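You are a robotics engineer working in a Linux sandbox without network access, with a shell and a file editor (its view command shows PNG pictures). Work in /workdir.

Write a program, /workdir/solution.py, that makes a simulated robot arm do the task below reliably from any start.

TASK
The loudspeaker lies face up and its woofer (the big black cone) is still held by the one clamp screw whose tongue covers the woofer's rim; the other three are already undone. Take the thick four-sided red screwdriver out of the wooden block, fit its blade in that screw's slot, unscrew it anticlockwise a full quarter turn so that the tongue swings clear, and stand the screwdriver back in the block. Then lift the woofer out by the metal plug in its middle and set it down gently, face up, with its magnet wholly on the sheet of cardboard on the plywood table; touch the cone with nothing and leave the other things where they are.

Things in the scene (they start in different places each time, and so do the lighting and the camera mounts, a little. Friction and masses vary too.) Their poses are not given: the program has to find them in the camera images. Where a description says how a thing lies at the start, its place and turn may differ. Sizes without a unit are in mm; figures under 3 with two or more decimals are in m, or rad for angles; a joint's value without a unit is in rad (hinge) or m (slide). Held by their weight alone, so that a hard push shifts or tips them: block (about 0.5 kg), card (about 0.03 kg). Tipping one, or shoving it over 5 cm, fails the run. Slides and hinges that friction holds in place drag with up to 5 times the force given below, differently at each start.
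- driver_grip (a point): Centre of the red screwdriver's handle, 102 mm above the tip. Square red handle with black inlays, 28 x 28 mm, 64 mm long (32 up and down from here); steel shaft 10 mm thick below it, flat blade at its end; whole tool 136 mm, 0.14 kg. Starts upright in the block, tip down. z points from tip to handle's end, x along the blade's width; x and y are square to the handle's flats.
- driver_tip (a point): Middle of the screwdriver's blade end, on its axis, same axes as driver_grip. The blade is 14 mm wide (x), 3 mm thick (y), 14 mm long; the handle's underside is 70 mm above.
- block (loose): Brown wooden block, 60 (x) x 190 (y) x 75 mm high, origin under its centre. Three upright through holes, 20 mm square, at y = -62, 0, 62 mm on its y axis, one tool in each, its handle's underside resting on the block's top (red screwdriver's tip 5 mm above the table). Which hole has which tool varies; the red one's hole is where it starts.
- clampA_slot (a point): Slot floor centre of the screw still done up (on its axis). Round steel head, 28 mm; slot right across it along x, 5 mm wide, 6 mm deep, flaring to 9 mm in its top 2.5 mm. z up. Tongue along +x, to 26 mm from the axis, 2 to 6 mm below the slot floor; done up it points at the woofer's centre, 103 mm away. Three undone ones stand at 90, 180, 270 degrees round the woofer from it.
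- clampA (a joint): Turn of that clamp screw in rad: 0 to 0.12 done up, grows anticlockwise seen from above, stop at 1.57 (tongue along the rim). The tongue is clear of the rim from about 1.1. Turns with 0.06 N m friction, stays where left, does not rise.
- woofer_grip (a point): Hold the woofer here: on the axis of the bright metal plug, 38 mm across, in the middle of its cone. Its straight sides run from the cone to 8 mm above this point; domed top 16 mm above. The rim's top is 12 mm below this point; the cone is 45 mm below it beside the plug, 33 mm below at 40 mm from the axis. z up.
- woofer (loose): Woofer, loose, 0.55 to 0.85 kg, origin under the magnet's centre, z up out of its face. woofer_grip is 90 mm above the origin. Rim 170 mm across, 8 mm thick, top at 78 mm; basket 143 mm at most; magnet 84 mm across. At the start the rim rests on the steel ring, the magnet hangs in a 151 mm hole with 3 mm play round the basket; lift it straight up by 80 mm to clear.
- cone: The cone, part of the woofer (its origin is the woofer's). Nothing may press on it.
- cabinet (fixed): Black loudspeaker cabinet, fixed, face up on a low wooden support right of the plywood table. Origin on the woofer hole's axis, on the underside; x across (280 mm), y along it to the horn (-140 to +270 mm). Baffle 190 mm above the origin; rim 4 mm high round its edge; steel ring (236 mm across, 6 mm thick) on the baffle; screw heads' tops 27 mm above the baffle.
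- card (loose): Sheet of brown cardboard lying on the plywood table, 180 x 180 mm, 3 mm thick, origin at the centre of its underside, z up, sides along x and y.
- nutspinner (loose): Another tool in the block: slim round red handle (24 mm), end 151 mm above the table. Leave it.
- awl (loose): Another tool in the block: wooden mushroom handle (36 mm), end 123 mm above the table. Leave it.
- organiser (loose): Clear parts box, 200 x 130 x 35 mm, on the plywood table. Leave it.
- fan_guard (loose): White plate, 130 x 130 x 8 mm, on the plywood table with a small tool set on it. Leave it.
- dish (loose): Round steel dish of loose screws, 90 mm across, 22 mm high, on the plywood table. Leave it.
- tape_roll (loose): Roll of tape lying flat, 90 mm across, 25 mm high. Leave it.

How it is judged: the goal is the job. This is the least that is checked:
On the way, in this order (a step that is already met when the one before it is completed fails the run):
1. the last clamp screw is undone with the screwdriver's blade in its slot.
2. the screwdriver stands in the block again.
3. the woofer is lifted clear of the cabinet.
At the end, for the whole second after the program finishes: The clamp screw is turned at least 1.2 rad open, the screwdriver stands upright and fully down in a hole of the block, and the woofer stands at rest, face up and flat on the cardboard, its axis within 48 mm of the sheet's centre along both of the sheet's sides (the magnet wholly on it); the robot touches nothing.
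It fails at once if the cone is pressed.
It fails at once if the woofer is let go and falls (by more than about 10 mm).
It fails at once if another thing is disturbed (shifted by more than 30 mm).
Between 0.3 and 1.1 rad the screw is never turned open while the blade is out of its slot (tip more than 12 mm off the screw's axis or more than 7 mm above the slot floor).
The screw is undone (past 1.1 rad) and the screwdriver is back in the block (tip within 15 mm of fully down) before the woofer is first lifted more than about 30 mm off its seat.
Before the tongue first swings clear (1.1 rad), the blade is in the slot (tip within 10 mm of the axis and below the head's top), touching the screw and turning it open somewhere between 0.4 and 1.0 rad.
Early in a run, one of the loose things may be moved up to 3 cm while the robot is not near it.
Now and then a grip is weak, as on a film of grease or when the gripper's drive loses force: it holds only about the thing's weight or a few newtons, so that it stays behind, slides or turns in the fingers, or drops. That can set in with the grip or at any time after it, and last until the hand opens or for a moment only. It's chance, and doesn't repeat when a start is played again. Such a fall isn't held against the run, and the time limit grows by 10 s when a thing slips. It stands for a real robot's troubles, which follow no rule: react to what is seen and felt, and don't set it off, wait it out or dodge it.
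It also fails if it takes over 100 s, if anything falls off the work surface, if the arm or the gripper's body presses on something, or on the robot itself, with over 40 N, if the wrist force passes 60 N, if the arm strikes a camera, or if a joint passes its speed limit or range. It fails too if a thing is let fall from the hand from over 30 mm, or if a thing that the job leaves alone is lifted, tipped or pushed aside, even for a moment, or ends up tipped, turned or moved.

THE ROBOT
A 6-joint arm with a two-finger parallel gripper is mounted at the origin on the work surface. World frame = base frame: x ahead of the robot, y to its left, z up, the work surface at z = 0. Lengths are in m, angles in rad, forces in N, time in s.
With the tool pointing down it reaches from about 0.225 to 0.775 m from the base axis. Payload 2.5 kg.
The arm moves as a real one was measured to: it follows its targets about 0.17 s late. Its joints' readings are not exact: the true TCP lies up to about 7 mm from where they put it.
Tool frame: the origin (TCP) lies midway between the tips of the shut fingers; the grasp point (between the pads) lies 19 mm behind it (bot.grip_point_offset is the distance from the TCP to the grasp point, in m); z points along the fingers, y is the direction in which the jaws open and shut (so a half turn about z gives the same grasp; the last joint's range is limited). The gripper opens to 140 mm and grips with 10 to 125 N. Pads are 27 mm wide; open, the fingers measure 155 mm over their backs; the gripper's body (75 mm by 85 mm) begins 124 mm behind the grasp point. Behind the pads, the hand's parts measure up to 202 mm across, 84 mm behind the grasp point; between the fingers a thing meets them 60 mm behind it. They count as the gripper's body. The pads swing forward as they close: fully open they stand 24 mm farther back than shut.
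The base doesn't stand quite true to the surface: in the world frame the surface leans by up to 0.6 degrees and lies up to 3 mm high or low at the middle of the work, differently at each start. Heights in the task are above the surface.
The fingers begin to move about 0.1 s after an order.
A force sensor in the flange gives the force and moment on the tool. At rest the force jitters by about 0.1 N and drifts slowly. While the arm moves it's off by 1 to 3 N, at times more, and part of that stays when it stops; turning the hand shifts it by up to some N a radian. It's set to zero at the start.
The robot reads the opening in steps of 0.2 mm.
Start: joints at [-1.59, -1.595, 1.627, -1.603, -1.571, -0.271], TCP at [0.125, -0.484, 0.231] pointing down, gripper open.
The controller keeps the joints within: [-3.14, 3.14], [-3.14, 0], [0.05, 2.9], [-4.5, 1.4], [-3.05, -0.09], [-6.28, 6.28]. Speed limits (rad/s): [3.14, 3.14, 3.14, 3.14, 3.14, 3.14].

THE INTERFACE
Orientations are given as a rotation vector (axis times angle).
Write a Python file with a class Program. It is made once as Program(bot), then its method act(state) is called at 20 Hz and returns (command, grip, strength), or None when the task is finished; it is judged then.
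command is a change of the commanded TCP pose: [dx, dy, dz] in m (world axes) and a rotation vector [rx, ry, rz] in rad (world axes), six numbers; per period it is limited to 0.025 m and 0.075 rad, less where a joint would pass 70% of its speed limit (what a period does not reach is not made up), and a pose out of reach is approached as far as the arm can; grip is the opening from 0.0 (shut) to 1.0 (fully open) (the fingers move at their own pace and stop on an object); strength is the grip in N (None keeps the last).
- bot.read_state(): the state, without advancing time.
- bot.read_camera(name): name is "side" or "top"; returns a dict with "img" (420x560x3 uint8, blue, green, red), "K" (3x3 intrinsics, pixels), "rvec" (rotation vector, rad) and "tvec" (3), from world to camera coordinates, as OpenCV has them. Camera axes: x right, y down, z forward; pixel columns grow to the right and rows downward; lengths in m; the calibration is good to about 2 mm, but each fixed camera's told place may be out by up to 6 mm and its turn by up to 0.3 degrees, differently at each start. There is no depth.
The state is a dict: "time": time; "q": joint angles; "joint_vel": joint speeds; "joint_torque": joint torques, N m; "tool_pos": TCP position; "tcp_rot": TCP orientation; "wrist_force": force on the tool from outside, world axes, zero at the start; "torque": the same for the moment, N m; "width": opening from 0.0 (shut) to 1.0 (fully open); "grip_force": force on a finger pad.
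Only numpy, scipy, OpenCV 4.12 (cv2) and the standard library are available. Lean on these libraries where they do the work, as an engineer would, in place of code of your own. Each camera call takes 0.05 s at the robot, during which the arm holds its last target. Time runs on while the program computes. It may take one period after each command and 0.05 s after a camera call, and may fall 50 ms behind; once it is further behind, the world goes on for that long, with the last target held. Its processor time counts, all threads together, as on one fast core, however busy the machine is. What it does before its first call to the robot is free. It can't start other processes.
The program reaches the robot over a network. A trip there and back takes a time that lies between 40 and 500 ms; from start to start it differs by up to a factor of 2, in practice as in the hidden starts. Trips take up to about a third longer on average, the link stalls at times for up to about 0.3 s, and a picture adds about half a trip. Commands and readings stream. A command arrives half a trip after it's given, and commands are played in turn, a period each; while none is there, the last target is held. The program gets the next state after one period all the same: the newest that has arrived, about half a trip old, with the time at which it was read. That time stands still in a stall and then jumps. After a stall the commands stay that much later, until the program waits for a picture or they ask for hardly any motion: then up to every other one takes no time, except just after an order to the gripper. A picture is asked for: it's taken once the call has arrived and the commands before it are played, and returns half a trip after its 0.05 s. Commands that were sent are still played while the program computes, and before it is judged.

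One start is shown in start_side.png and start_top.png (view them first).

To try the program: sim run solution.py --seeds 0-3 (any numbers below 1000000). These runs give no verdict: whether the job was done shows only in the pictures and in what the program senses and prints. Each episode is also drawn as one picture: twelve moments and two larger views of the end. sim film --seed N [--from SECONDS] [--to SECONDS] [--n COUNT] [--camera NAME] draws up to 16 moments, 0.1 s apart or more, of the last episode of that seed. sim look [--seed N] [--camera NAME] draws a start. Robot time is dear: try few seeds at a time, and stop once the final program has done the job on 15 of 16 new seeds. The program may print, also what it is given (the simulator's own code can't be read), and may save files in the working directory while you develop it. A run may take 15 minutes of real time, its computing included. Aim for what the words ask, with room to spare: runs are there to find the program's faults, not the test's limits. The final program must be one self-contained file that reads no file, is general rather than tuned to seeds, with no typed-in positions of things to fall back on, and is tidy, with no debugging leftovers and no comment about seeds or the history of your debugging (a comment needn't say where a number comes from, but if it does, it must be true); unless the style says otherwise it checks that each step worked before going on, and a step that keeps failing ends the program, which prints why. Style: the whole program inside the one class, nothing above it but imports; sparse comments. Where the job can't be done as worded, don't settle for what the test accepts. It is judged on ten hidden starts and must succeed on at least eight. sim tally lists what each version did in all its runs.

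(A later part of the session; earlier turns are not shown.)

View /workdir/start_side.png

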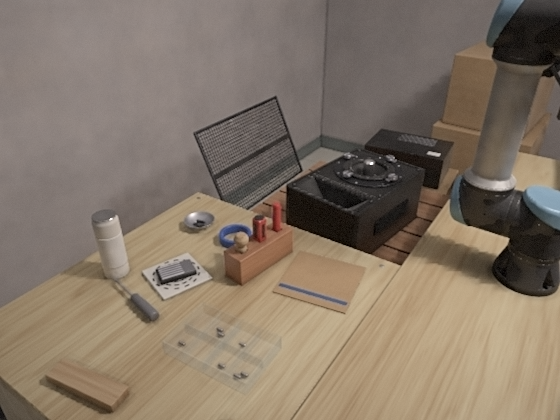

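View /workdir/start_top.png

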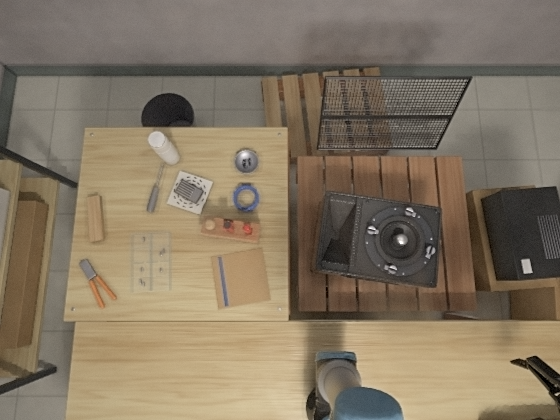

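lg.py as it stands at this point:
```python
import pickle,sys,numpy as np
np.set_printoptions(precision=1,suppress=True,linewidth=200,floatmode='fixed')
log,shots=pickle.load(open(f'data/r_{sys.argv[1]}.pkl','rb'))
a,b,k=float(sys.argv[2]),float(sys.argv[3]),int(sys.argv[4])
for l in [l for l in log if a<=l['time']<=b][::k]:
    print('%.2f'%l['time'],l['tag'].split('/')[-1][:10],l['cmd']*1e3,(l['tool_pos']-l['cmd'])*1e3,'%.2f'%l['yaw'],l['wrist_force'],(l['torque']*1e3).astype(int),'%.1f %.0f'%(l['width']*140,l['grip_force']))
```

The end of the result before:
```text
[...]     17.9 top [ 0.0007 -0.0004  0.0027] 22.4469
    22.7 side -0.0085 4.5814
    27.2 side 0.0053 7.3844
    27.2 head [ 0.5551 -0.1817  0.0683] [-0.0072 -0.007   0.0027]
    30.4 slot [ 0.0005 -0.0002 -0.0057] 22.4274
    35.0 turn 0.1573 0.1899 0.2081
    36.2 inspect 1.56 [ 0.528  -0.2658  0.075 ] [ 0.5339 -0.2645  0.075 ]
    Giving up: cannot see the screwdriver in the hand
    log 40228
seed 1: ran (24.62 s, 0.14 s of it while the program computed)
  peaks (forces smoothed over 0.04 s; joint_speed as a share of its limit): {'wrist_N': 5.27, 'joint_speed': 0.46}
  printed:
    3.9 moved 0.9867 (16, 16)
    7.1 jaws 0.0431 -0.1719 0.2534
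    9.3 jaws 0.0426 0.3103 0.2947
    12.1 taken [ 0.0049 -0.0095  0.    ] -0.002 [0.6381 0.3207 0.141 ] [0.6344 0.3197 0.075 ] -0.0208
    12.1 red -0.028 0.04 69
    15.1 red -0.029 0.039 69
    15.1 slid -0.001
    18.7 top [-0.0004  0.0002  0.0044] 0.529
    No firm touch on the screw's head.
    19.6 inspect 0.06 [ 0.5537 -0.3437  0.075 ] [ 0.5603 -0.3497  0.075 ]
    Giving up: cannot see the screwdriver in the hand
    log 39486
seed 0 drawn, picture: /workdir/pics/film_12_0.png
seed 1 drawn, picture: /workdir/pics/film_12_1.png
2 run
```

```bash
cd /workdir; python3 lg.py 39486 16 18.8 2; echo; python3 lg.py 39486 6.8 7.6 1;python3 lg.py 39486 8.7 11 2; echo;  python3 lg.py 40228 22.3 23.5 1; python3 lg.py 40228 29.5 36 2
```

```text
16.03 travel [ 612.3 -235.2  166.8] [ 0.1 -0.0 37.4] -0.33 [ 0.9  2.5 -0.7] [  1 -40  45] 26.5 78
16.13 travel [ 612.3 -235.2  164.1] [ 0.1 -0.1 32.1] -0.32 [ 0.8  2.8 -1.3] [  5 -32  51] 26.5 78
16.23 settle [ 612.3 -235.2  164.1] [ 0.0 -0.0 23.1] -0.32 [ 1.1  3.4 -1.2] [ 12 -36  64] 26.5 78
16.30 settle [ 612.3 -235.2  164.1] [-0.0  0.0 15.7] -0.32 [ 1.7  3.9 -1.4] [  8 -37  64] 26.5 78
16.43 settle [ 612.3 -235.2  164.1] [-0.1  0.1  6.0] -0.32 [ 2.0  3.1 -1.7] [ 14 -50  68] 26.5 78
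16.52 settle [ 612.3 -235.2  164.1] [-0.1  0.1  2.1] -0.32 [ 1.2  3.6 -1.7] [  4 -44  64] 26.5 78
16.63 touch_down [ 612.3 -235.2  163.7] [-0.1  0.1  0.8] -0.32 [ 1.8  3.8 -1.4] [ 16 -41  66] 26.5 78
16.73 touch_down [ 612.3 -235.2  162.9] [-0.1  0.1  1.2] -0.32 [ 1.6  3.6 -0.8] [  3 -44  54] 26.5 78
16.82 touch_down [ 612.3 -235.2  162.1] [-0.1  0.1  1.9] -0.32 [ 1.3  3.4 -1.0] [ 19 -47  61] 26.5 78
16.91 touch_down [ 612.3 -235.2  161.3] [-0.1  0.0  2.6] -0.32 [ 1.4  3.5 -1.2] [ 10 -41  63] 26.5 78
17.03 touch_down [ 612.3 -235.2  160.5] [-0.1  0.0  3.1] -0.32 [ 1.8  3.4 -0.8] [ 19 -46  67] 26.5 78
17.13 touch_down [ 612.3 -235.2  159.7] [-0.1  0.0  3.2] -0.32 [ 1.2  3.7 -0.8] [ 18 -33  67] 26.5 78
17.23 touch_down [ 612.3 -235.2  158.9] [-0.1  0.0  3.3] -0.32 [ 1.7  3.7 -0.8] [ 16 -38  62] 26.5 78
17.27 touch_down [ 612.3 -235.2  158.5] [-0.1  0.0  3.3] -0.32 [ 1.3  3.8 -0.6] [ 11 -49  66] 26.5 78
17.43 touch_down [ 612.3 -235.2  157.7] [-0.1  0.1  3.0] -0.32 [ 1.7  3.6 -1.4] [ 13 -39  63] 26.5 78
17.52 touch_down [ 612.3 -235.2  156.9] [-0.1  0.0  3.1] -0.32 [ 2.0  3.5 -1.2] [ 12 -48  66] 26.5 78
17.62 touch_down [ 612.3 -235.2  156.1] [-0.1  0.0  3.2] -0.32 [ 1.6  3.9 -1.2] [ 23 -44  63] 26.5 78
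17.73 touch_down [ 612.3 -235.2  155.3] [-0.1  0.0  3.3] -0.32 [ 1.6  4.2 -1.1] [ 26 -50  62] 26.5 78
17.82 touch_down [ 612.3 -235.2  154.5] [-0.1  0.1  3.5] -0.32 [ 1.5  3.8 -1.3] [  8 -47  63] 26.5 78
17.91 touch_down [ 612.3 -235.2  153.7] [-0.1  0.0  3.7] -0.32 [ 1.9  3.8 -0.9] [ 25 -33  77] 26.5 78
18.02 touch_down [ 612.3 -235.2  154.1] [0.0 0.0 2.6] -0.32 [1.3 4.0 1.8] [119  76  55] 26.5 78
18.12 wait [ 612.3 -235.2  154.1] [ 0.1 -0.1  2.0] -0.32 [1.0 4.1 5.6] [268 300  65] 26.5 79
18.23 wait [ 612.3 -235.2  154.1] [-0.2  0.1  1.0] -0.32 [-0.6  4.1 -0.3] [314 845  58] 26.5 78
18.33 touch_down [ 612.3 -235.2  153.7] [-0.4  0.2  0.2] -0.32 [-0.5  4.2 -0.9] [362 976  60] 26.5 78
18.43 touch_down [ 612.3 -235.2  152.9] [-0.5  0.2  0.7] -0.32 [-1.0  4.4 -0.8] [349 996  54] 26.5 78
18.52 touch_down [ 612.3 -235.2  152.1] [-0.5  0.2  1.5] -0.32 [-0.8  4.4 -1.1] [355 978  57] 26.5 78
18.63 touch_down [ 612.3 -235.2  151.3] [-0.5  0.2  2.4] -0.32 [-0.5  4.6 -1.3] [352 981  65] 26.5 78
18.73 travel [ 612.3 -235.2  152.2] [-0.4  0.2  1.4] -0.32 [-1.0  4.3 -0.5] [ 396 1058   51] 26.5 78

6.83 feel_betwe [638.1 320.7 112.0] [ 0.0 -0.0 -0.0] -0.81 [1.1 1.7 0.8] [ 33 -32  31] 48.1 0
6.83 feel_betwe [638.1 320.7 112.0] [-0.0 -0.0 -0.0] -0.81 [1.2 1.6 0.3] [ 21 -38  33] 48.1 0
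6.88 feel_betwe [638.1 320.7 112.0] [0.0 0.0 0.0] -0.81 [1.1 2.0 0.4] [ 34 -34  31] 47.0 0
6.98 feel_betwe [638.1 320.7 112.0] [-0.0 -0.0 -0.0] -0.81 [1.1 1.7 0.1] [ 33 -43  34] 45.0 0
7.02 feel_betwe [638.1 320.7 112.0] [ 0.0 -0.0  0.0] -0.81 [1.4 1.8 0.6] [ 39 -42  31] 44.1 0
7.09 travel [638.1 320.7 111.9] [ 0.0 -0.0  0.1] -0.81 [0.9 1.3 0.8] [-84  90  28] 43.1 0
7.14 travel [638.0 320.6 111.5] [0.0 0.0 0.5] -0.83 [1.0 1.4 0.6] [-42  39  22] 42.1 0
7.17 travel [637.9 320.6 110.9] [0.1 0.1 1.1] -0.86 [1.1 1.7 0.3] [ 4  1 34] 41.0 0
7.22 travel [637.8 320.5 110.0] [0.2 0.2 2.0] -0.90 [1.1 1.4 0.4] [-1  5 31] 40.2 0
7.28 travel [637.7 320.3 109.0] [0.4 0.4 3.1] -0.95 [1.0 1.4 0.8] [-8 25 22] 39.2 2
7.34 travel [637.5 320.2 107.8] [0.6 0.5 4.4] -1.00 [0.7 1.8 1.2] [-48 100  33] 38.5 10
7.38 travel [637.4 320.0 106.4] [0.7 0.7 5.7] -1.06 [0.7 1.6 1.6] [-58  93  20] 38.5 10
7.41 travel [637.2 319.8 105.0] [0.9 0.9 7.1] -1.13 [0.7 1.2 1.6] [-51  97  36] 38.5 10
7.48 travel [637.0 319.6 103.5] [1.1 1.1 8.5] -1.20 [1.1 1.9 0.5] [ 34 -39  24] 46.3 0
7.53 travel [636.8 319.5 102.0] [1.3 1.2 9.7] -1.27 [ 1.1  1.7 -0.1] [ 32 -40  25] 53.7 0
7.58 travel [636.6 319.3 100.6] [ 1.4  1.3 10.8] -1.33 [1.3 1.5 0.5] [ 26 -39  36] 54.0 0
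8.74 feel_betwe [635.9 318.6  95.0] [ 0.0  0.0 -0.0] -1.59 [-0.9 -0.4  0.4] [ 13 -10 -13] 54.0 0
8.83 feel_betwe [635.9 318.6  95.0] [-0.0  0.0 -0.0] -1.59 [-1.1 -0.2  0.6] [ 16 -17 -17] 52.3 0
8.93 feel_betwe [635.9 318.6  95.0] [-0.0  0.0 -0.0] -1.59 [-1.2 -0.3  0.3] [  9 -25 -14] 50.6 0
9.03 feel_betwe [635.9 318.6  95.0] [-0.0  0.0 -0.0] -1.59 [-0.6 -0.5  0.3] [ 17 -25 -14] 48.6 0
9.14 feel_betwe [635.9 318.6  95.0] [ 0.0  0.0 -0.0] -1.59 [-0.7 -0.1  0.4] [ 21 -22 -13] 46.3 0
9.23 feel_betwe [635.9 318.6  95.0] [-0.0  0.0 -0.0] -1.59 [-0.9 -0.0  0.4] [  7 -19 -10] 44.6 0
9.29 feel_betwe [635.9 318.6  95.0] [-0.0  0.0 -0.0] -1.59 [-1.2  0.2  0.4] [ 16 -28  -9] 43.3 0
9.44 travel [638.4 316.0  95.0] [-2.4  2.6  0.1] -1.59 [-1.2 -0.4  0.5] [ -5 -16 -15] 40.4 0
9.54 travel [642.3 311.9  95.0] [-6.3  6.7  0.1] -1.59 [-0.9 -0.2  0.3] [18  5 -8] 38.3 0
9.64 grip [643.0 311.1  95.0] [-7.0  7.4  0.1] -1.59 [-1.1 -0.3  0.5] [ 55  28 -13] 36.3 0
9.73 grip [643.0 311.1  95.0] [-6.9  7.3  0.1] -1.59 [-1.1 -0.0  0.6] [ 36   9 -15] 35.9 0
9.84 grip [643.0 311.1  95.0] [-5.1  5.4  0.0] -1.59 [-1.1 -0.1  0.5] [53  1 -3] 45.5 0
9.93 grip [643.0 311.1  95.0] [-2.7  2.8  0.0] -1.59 [-1.0 -0.3  0.1] [  5 -55  -7] 45.7 0
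10.00 grip [643.0 311.1  95.0] [-1.2  1.2 -0.0] -1.59 [-0.6 -0.3 -0.3] [ -1 -50 -12] 41.6 0
10.11 travel [643.0 311.1  95.9] [-0.2  0.4 -0.6] -1.59 [-2.1  0.4  4.6] [233 348  -1] 26.5 79
10.64 travel [643.0 311.1 102.7] [ 0.0  0.2 -7.4] -1.59 [-1.6  0.1  2.3] [252 241 -12] 26.5 78
10.72 travel [643.0 311.1 115.8] [  0.0   0.2 -20.5] -1.59 [-1.6  0.2  1.9] [253 228  -5] 26.5 78
10.82 travel [643.0 311.1 134.0] [  0.0   0.2 -38.8] -1.59 [-1.8  0.4  2.0] [254 231  -3] 26.5 78
10.93 travel [643.0 311.1 156.1] [ -0.2  -0.0 -60.4] -1.59 [-1.0 -0.5 -2.1] [  8 -24  -6] 26.5 78

22.35 travel [ 563.6 -169.2  149.3] [ 0.3  1.4 -0.1] -1.81 [ 2.9  0.8 -1.5] [ 461 -248   17] 26.7 78
22.40 travel [ 563.9 -167.8  149.3] [-0.1 -0.3 -0.2] -1.81 [ 2.9  1.2 -1.2] [ 760 -318   10] 26.7 78
22.45 travel [ 564.2 -166.5  149.3] [-0.4 -1.8 -0.2] -1.81 [ 3.3  1.6 -1.1] [ 946 -378   15] 26.7 78
22.48 travel [ 564.4 -165.9  149.3] [-0.6 -2.4 -0.2] -1.81 [ 3.3  1.5 -1.0] [1039 -381    2] 26.7 78
22.52 touch_side [ 564.4 -165.9  149.3] [-0.6 -2.5 -0.2] -1.81 [ 3.4  2.1 -1.2] [1141 -434   -1] 26.7 78
22.57 touch_side [ 564.4 -165.9  149.3] [-0.6 -2.7 -0.2] -1.81 [ 3.3  2.7 -1.0] [1326 -480    2] 26.7 78
22.62 touch_side [ 564.4 -165.9  149.3] [-0.7 -2.8 -0.2] -1.81 [ 3.8  2.6 -1.0] [1522 -521   -1] 26.7 78
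22.70 travel [ 564.4 -165.9  149.5] [-0.7 -2.8 -0.3] -1.81 [ 3.6  2.9 -1.2] [1530 -534   -4] 26.7 78
22.74 travel [ 564.4 -165.9  149.8] [-0.6 -2.6 -0.6] -1.82 [ 3.5  1.9 -0.8] [1257 -488   -5] 26.7 78
22.80 travel [ 564.4 -165.9  150.4] [-0.5 -2.0 -1.2] -1.84 [ 3.2  0.7 -1.5] [ 502 -320    1] 26.7 78
22.85 travel [ 564.4 -165.9  151.1] [-0.4 -1.4 -1.9] -1.86 [ 2.9 -0.6 -1.6] [  -9 -127   12] 26.7 78
22.90 travel [ 564.4 -165.9  152.1] [-0.3 -0.9 -2.9] -1.89 [ 2.6 -0.7 -1.5] [ -16 -121    0] 26.7 78
22.96 travel [ 564.4 -165.9  153.1] [-0.2 -0.4 -3.9] -1.92 [ 2.1 -0.6 -1.6] [ -24 -115    2] 26.7 78
23.00 travel [ 564.4 -165.9  154.3] [-0.1 -0.2 -5.1] -1.96 [ 2.6 -1.2 -1.4] [ -36 -116    2] 26.7 78
23.02 travel [ 564.4 -165.9  155.4] [-0.1 -0.2 -6.2] -2.00 [ 2.6 -1.0 -1.3] [ -30 -109   -2] 26.7 78
23.11 travel [ 564.4 -165.9  156.6] [-0.1 -0.0 -7.2] -2.05 [ 2.5 -1.3 -1.5] [ -40 -109   10] 26.7 78
23.15 travel [ 564.4 -165.9  157.7] [-0.1  0.0 -8.1] -2.10 [ 2.7 -1.0 -1.9] [ -47 -112    3] 26.7 78
23.17 travel [ 564.4 -165.9  158.7] [-0.1  0.0 -9.0] -2.16 [ 2.5 -1.0 -1.9] [ -39 -112    9] 26.7 78
23.22 travel [ 564.2 -166.0  159.5] [ 0.1  0.1 -9.3] -2.22 [ 2.4 -0.9 -1.5] [ -37 -114   14] 26.7 78
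23.29 travel [ 563.7 -166.1  160.2] [ 0.6  0.3 -9.0] -2.29 [ 3.0 -1.0 -1.6] [ -43 -118   -4] 26.7 78
23.34 travel [ 563.0 -166.3  160.6] [ 1.3  0.5 -8.5] -2.35 [ 3.2 -1.3 -1.8] [ -48 -113    7] 26.7 78
23.38 travel [ 562.0 -166.6  160.8] [ 2.3  0.8 -7.9] -2.42 [ 3.0 -1.7 -1.8] [ -55 -111    9] 26.7 78
23.43 travel [ 560.8 -167.0  160.8] [ 3.5  1.2 -6.9] -2.49 [ 3.2 -1.5 -1.2] [ -48 -128    5] 26.7 78
23.50 travel [ 559.4 -167.5  160.8] [ 4.9  1.6 -5.4] -2.56 [ 3.4 -1.4 -2.1] [ -53 -138    6] 26.7 78
29.50 touch_down [ 555.1 -181.7  149.2] [-0.1  0.0  3.0] -3.38 [ 3.4 -9.1 -1.2] [-326 -141   77] 26.7 78
29.58 touch_down [ 555.1 -181.7  148.6] [-0.1  0.0  3.1] -3.38 [ 3.2 -9.3 -1.4] [-316 -124   73] 26.7 78
29.69 touch_down [ 555.1 -181.7  148.0] [-0.1  0.0  3.1] -3.38 [ 3.6 -9.6 -1.6] [-315 -137   71] 26.7 78
29.77 touch_down [ 555.1 -181.7  147.4] [-0.1  0.0  3.2] -3.38 [ 3.3 -9.2 -1.3] [-309 -136   75] 26.7 78
29.90 touch_down [ 555.1 -181.7  146.8] [-0.1  0.0  3.0] -3.38 [ 3.4 -9.1 -1.6] [-313 -135   74] 26.7 78
29.98 touch_down [ 555.1 -181.7  146.2] [-0.1  0.0  3.1] -3.38 [ 3.9 -9.1 -1.2] [-321 -144   74] 26.7 78
30.09 touch_down [ 555.1 -181.7  145.6] [-0.1  0.0  3.0] -3.38 [ 3.5 -9.6 -0.2] [-325 -101   79] 26.7 78
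30.15 wait [ 555.1 -181.7  146.2] [ 0.0 -0.0  2.3] -3.38 [ 2.4 -9.2  4.5] [-66 229  84] 26.7 79
30.15 wait [ 555.1 -181.7  146.2] [ 0.0 -0.0  2.3] -3.38 [ 2.4 -9.2  4.5] [-66 229  84] 26.7 79
30.40 wait [ 555.1 -181.7  146.2] [ 0.4 -0.2  1.9] -3.38 [ 0.0 -7.2 18.3] [ 665 1374   87] 26.7 80
30.49 travel [ 555.1 -181.7  148.2] [ 0.5 -0.2 -0.2] -3.38 [-0.9 -6.4 23.4] [ 937 1773   84] 26.7 81
30.57 turn_to_st [ 554.9 -181.6  148.9] [ 0.8 -0.4 -0.9] -3.37 [-0.3 -7.8 23.3] [ 517 1447   91] 26.7 81
30.68 turn_to_st [ 554.6 -181.4  148.9] [ 1.2 -0.7 -0.9] -3.33 [ 0.2 -7.8 21.8] [ 487 1218   92] 26.7 81
30.80 turn_to_st [ 554.4 -181.2  148.9] [ 1.3 -0.7 -0.7] -3.27 [ 1.0 -8.2 15.9] [284 918  79] 26.7 80
30.91 turn_to_st [ 554.3 -181.2  148.9] [ 1.0 -0.6 -0.3] -3.20 [ 3.3 -9.9  2.8] [-438 -147   75] 26.7 78
30.95 turn_to_st [ 554.3 -181.2  148.9] [ 0.9 -0.5 -0.3] -3.14 [ 3.6 -9.8  1.1] [-408 -263   67] 26.7 78
31.10 turn_to_st [ 554.3 -181.2  148.9] [ 0.3 -0.2 -0.2] -3.07 [ 3.5 -9.3 -0.7] [-320 -153   73] 26.7 78
31.19 turn_to_st [ 554.3 -181.2  148.9] [ 0.1 -0.0 -0.2] -3.01 [ 3.9 -9.1 -1.6] [-292 -153   67] 26.7 78
31.28 turn_to_st [ 554.4 -181.3  148.9] [ 0.0 -0.0 -0.1] -2.94 [ 5.0 -8.6 -1.8] [-448 -511   68] 26.7 78
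31.41 turn_to_st [ 554.5 -181.3  148.9] [-0.0 -0.0 -0.0] -2.88 [ 5.8 -9.4 -1.6] [-726 -826   11] 26.7 78
31.45 turn_to_st [ 554.7 -181.4  148.9] [-0.2  0.0 -0.0] -2.81 [ 5.8 -9.8 -1.7] [-864 -846  -40] 26.7 78
31.58 turn_to_st [ 554.9 -181.6  148.9] [-0.3  0.0  0.0] -2.75 [  7.0 -10.7  -3.5] [-1508 -1342   -92] 26.7 78
31.70 turn_to_st [ 555.2 -182.0  148.9] [-0.5  0.2  0.1] -2.68 [  8.8 -11.2  -4.5] [-2012 -1887  -101] 26.7 78
31.77 turn_to_st [ 555.6 -182.4  148.9] [-0.7  0.4  0.1] -2.62 [  9.5 -11.2  -3.6] [-2034 -2121  -117] 26.7 78
31.82 turn_to_st [ 555.9 -182.6  148.9] [-0.9  0.6  0.1] -2.58 [ 10.2 -11.2  -4.0] [-2153 -2263  -116] 26.7 78
32.01 turn_to_st [ 556.1 -182.7  148.9] [-0.6  0.4  0.2] -2.55 [10.0 -9.7 -2.6] [-1864 -2586  -124] 26.7 78
32.11 turn_to_st [ 556.6 -183.0  148.9] [-0.8  0.6  0.3] -2.49 [10.5 -9.3 -3.1] [-1744 -2622  -127] 26.7 78
32.21 turn_to_st [ 557.2 -183.3  148.9] [-1.2  0.8  0.3] -2.42 [10.6 -9.2 -3.0] [-1733 -2667  -146] 26.7 78
32.31 turn_to_st [ 557.7 -183.6  148.9] [-1.4  0.8  0.3] -2.36 [11.3 -9.0 -3.6] [-1608 -2676  -136] 26.7 78
32.39 turn_to_st [ 558.2 -183.9  148.9] [-1.7  0.9  0.3] -2.29 [10.6 -8.0 -2.7] [-1550 -2660  -145] 26.7 78
32.50 turn_to_st [ 558.8 -184.1  148.9] [-1.8  0.9  0.3] -2.23 [10.2 -7.0 -2.4] [-1420 -2586  -143] 26.7 79
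32.58 turn_to_st [ 559.3 -184.4  148.9] [-2.0  0.9  0.3] -2.16 [10.1 -7.3 -2.2] [-1316 -2518  -138] 26.7 79
32.71 turn_to_st [ 559.8 -184.6  148.9] [-1.9  0.8  0.3] -2.10 [ 9.7 -5.9 -2.1] [-1081 -2367  -156] 26.7 79
32.79 turn_to_st [ 560.3 -184.7  148.9] [-1.9  0.8  0.3] -2.04 [ 8.8 -5.9 -1.3] [ -912 -2301  -150] 26.7 79
32.88 turn_to_st [ 560.7 -184.8  148.9] [-2.0  0.7  0.3] -1.98 [ 9.1 -5.2 -1.9] [ -728 -2218  -151] 26.7 79
33.00 turn_to_st [ 561.2 -184.8  148.9] [-1.7  0.6  0.3] -1.94 [ 8.4 -3.8 -0.9] [ -456 -2119  -160] 26.7 79
33.10 turn_to_st [ 561.6 -184.8  148.9] [-1.7  0.4  0.3] -1.91 [ 8.2 -2.5 -0.5] [ -267 -2051  -148] 26.7 79
33.20 turn_to_st [ 562.0 -184.8  148.9] [-1.6  0.2  0.3] -1.88 [ 8.2 -2.4 -0.8] [ -103 -2038  -146] 26.7 79
33.30 turn_to_st [ 562.4 -184.7  148.9] [-1.5  0.1  0.2] -1.86 [ 8.0 -1.4 -0.7] [   74 -1972  -158] 26.7 79
33.38 turn_to_st [ 562.8 -184.6  148.9] [-1.5 -0.1  0.2] -1.84 [ 7.0 -1.0 -0.5] [  189 -1852  -153] 26.7 79
33.48 turn_to_st [ 563.1 -184.5  148.9] [-1.5 -0.2  0.2] -1.83 [ 6.6 -0.2 -0.1] [  303 -1645  -152] 26.7 79
33.60 turn_to_st [ 563.4 -184.3  148.9] [-1.3 -0.3  0.2] -1.81 [ 6.3 -0.9  0.2] [  364 -1352  -148] 26.7 79
33.71 turn_to_st [ 563.6 -184.2  148.9] [-1.2 -0.4  0.2] -1.80 [ 4.9 -0.4  1.0] [  394 -1002  -144] 26.7 79
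33.79 turn_to_st [ 563.7 -184.1  148.9] [-1.0 -0.5  0.2] -1.78 [ 4.1 -0.6  1.7] [ 367 -712 -127] 26.7 79
33.88 turn_to_st [ 563.8 -183.9  148.9] [-0.9 -0.6  0.2] -1.77 [ 3.2 -0.8  1.7] [ 319 -454 -127] 26.7 79
34.00 turn_to_st [ 563.8 -183.8  148.9] [-0.6 -0.6  0.2] -1.75 [ 2.8 -0.9  2.2] [ 244 -115 -119] 26.7 79
34.09 turn_to_st [ 563.8 -183.7  148.9] [-0.4 -0.6  0.2] -1.74 [ 2.3 -0.6  1.9] [165  13 -90] 26.7 79
34.19 turn_to_st [ 563.7 -183.6  148.9] [-0.1 -0.6  0.1] -1.72 [ 1.7 -1.0  1.8] [  60  127 -108] 26.7 79
34.30 turn_to_st [ 563.7 -183.6  148.9] [ 0.0 -0.6  0.2] -1.71 [ 1.7 -1.2  1.6] [ -32  131 -104] 26.7 79
34.38 turn_to_st [ 563.6 -183.5  148.9] [ 0.2 -0.5  0.2] -1.69 [ 1.9 -1.6  1.8] [-118   42 -105] 26.7 79
34.39 turn_to_st [ 563.6 -183.5  148.9] [ 0.2 -0.5  0.2] -1.69 [ 1.8 -1.4  1.5] [-121   48 -109] 26.7 79
34.56 turn_to_st [ 563.6 -183.5  148.9] [ 0.3 -0.4  0.2] -1.67 [ 2.1 -1.2  0.8] [-276 -281 -115] 26.7 79
34.67 turn_to_st [ 563.7 -183.5  148.9] [ 0.2 -0.3  0.2] -1.66 [ 3.0 -1.3  1.0] [-342 -546 -115] 26.7 79
34.78 turn_to_st [ 563.8 -183.5  148.9] [ 0.1 -0.2  0.2] -1.64 [ 3.9 -1.6  0.3] [-377 -787 -128] 26.7 79
34.91 turn_to_st [ 564.0 -183.5  148.9] [ 0.0 -0.2  0.2] -1.63 [ 4.0 -1.5 -0.1] [ -381 -1029  -128] 26.7 79
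34.98 turn_to_st [ 564.2 -183.5  148.9] [-0.2 -0.1  0.2] -1.61 [ 4.3 -1.6 -0.6] [ -362 -1156  -134] 26.7 79
35.05 travel [ 564.2 -183.5  148.9] [-0.2 -0.1  0.2] -1.68 [ 4.5 -1.5 -0.7] [ -340 -1235  -129] 26.7 79
35.19 travel [ 564.2 -183.5  148.9] [-0.0 -0.1  0.2] -1.75 [ 4.5 -1.3 -0.5] [ -284 -1263  -144] 26.7 79
35.30 travel [ 564.2 -183.5  153.7] [ 0.1 -0.1 -4.5] -1.75 [ 3.5 -1.0  0.0] [ -215 -1161  -130] 26.7 79
35.37 travel [ 564.2 -183.5  164.9] [  0.2  -0.1 -15.8] -1.75 [ 4.0 -0.8  0.3] [ -166 -1051  -138] 26.7 79
35.50 travel [ 564.2 -183.7  176.0] [  0.2   0.1 -27.0] -1.75 [ 2.3 -1.1  0.6] [ -64 -389  -62] 26.7 79
35.61 travel [ 564.2 -186.6  187.8] [ -0.1   3.1 -38.7] -1.75 [ 1.8 -1.1 -2.2] [-75 -87  -9] 26.7 79
35.70 travel [ 564.2 -192.4  204.4] [ -0.2   9.0 -52.5] -1.75 [ 1.6 -1.0 -2.4] [-25 -80   2] 26.7 79
35.79 travel [ 564.2 -199.7  225.3] [ -0.2  16.2 -66.3] -1.75 [ 2.2 -0.2 -2.1] [-30 -86   0] 26.7 79
35.91 travel [ 564.2 -206.7  245.4] [ -0.0  22.8 -74.4] -1.75 [ 2.4 -1.0 -2.0] [ 13 -98   1] 26.7 79
36.00 travel [ 564.2 -211.7  259.8] [  0.0  26.1 -78.2] -1.75 [ 2.3 -0.5 -1.6] [ 34 -98  -1] 26.7 79
```

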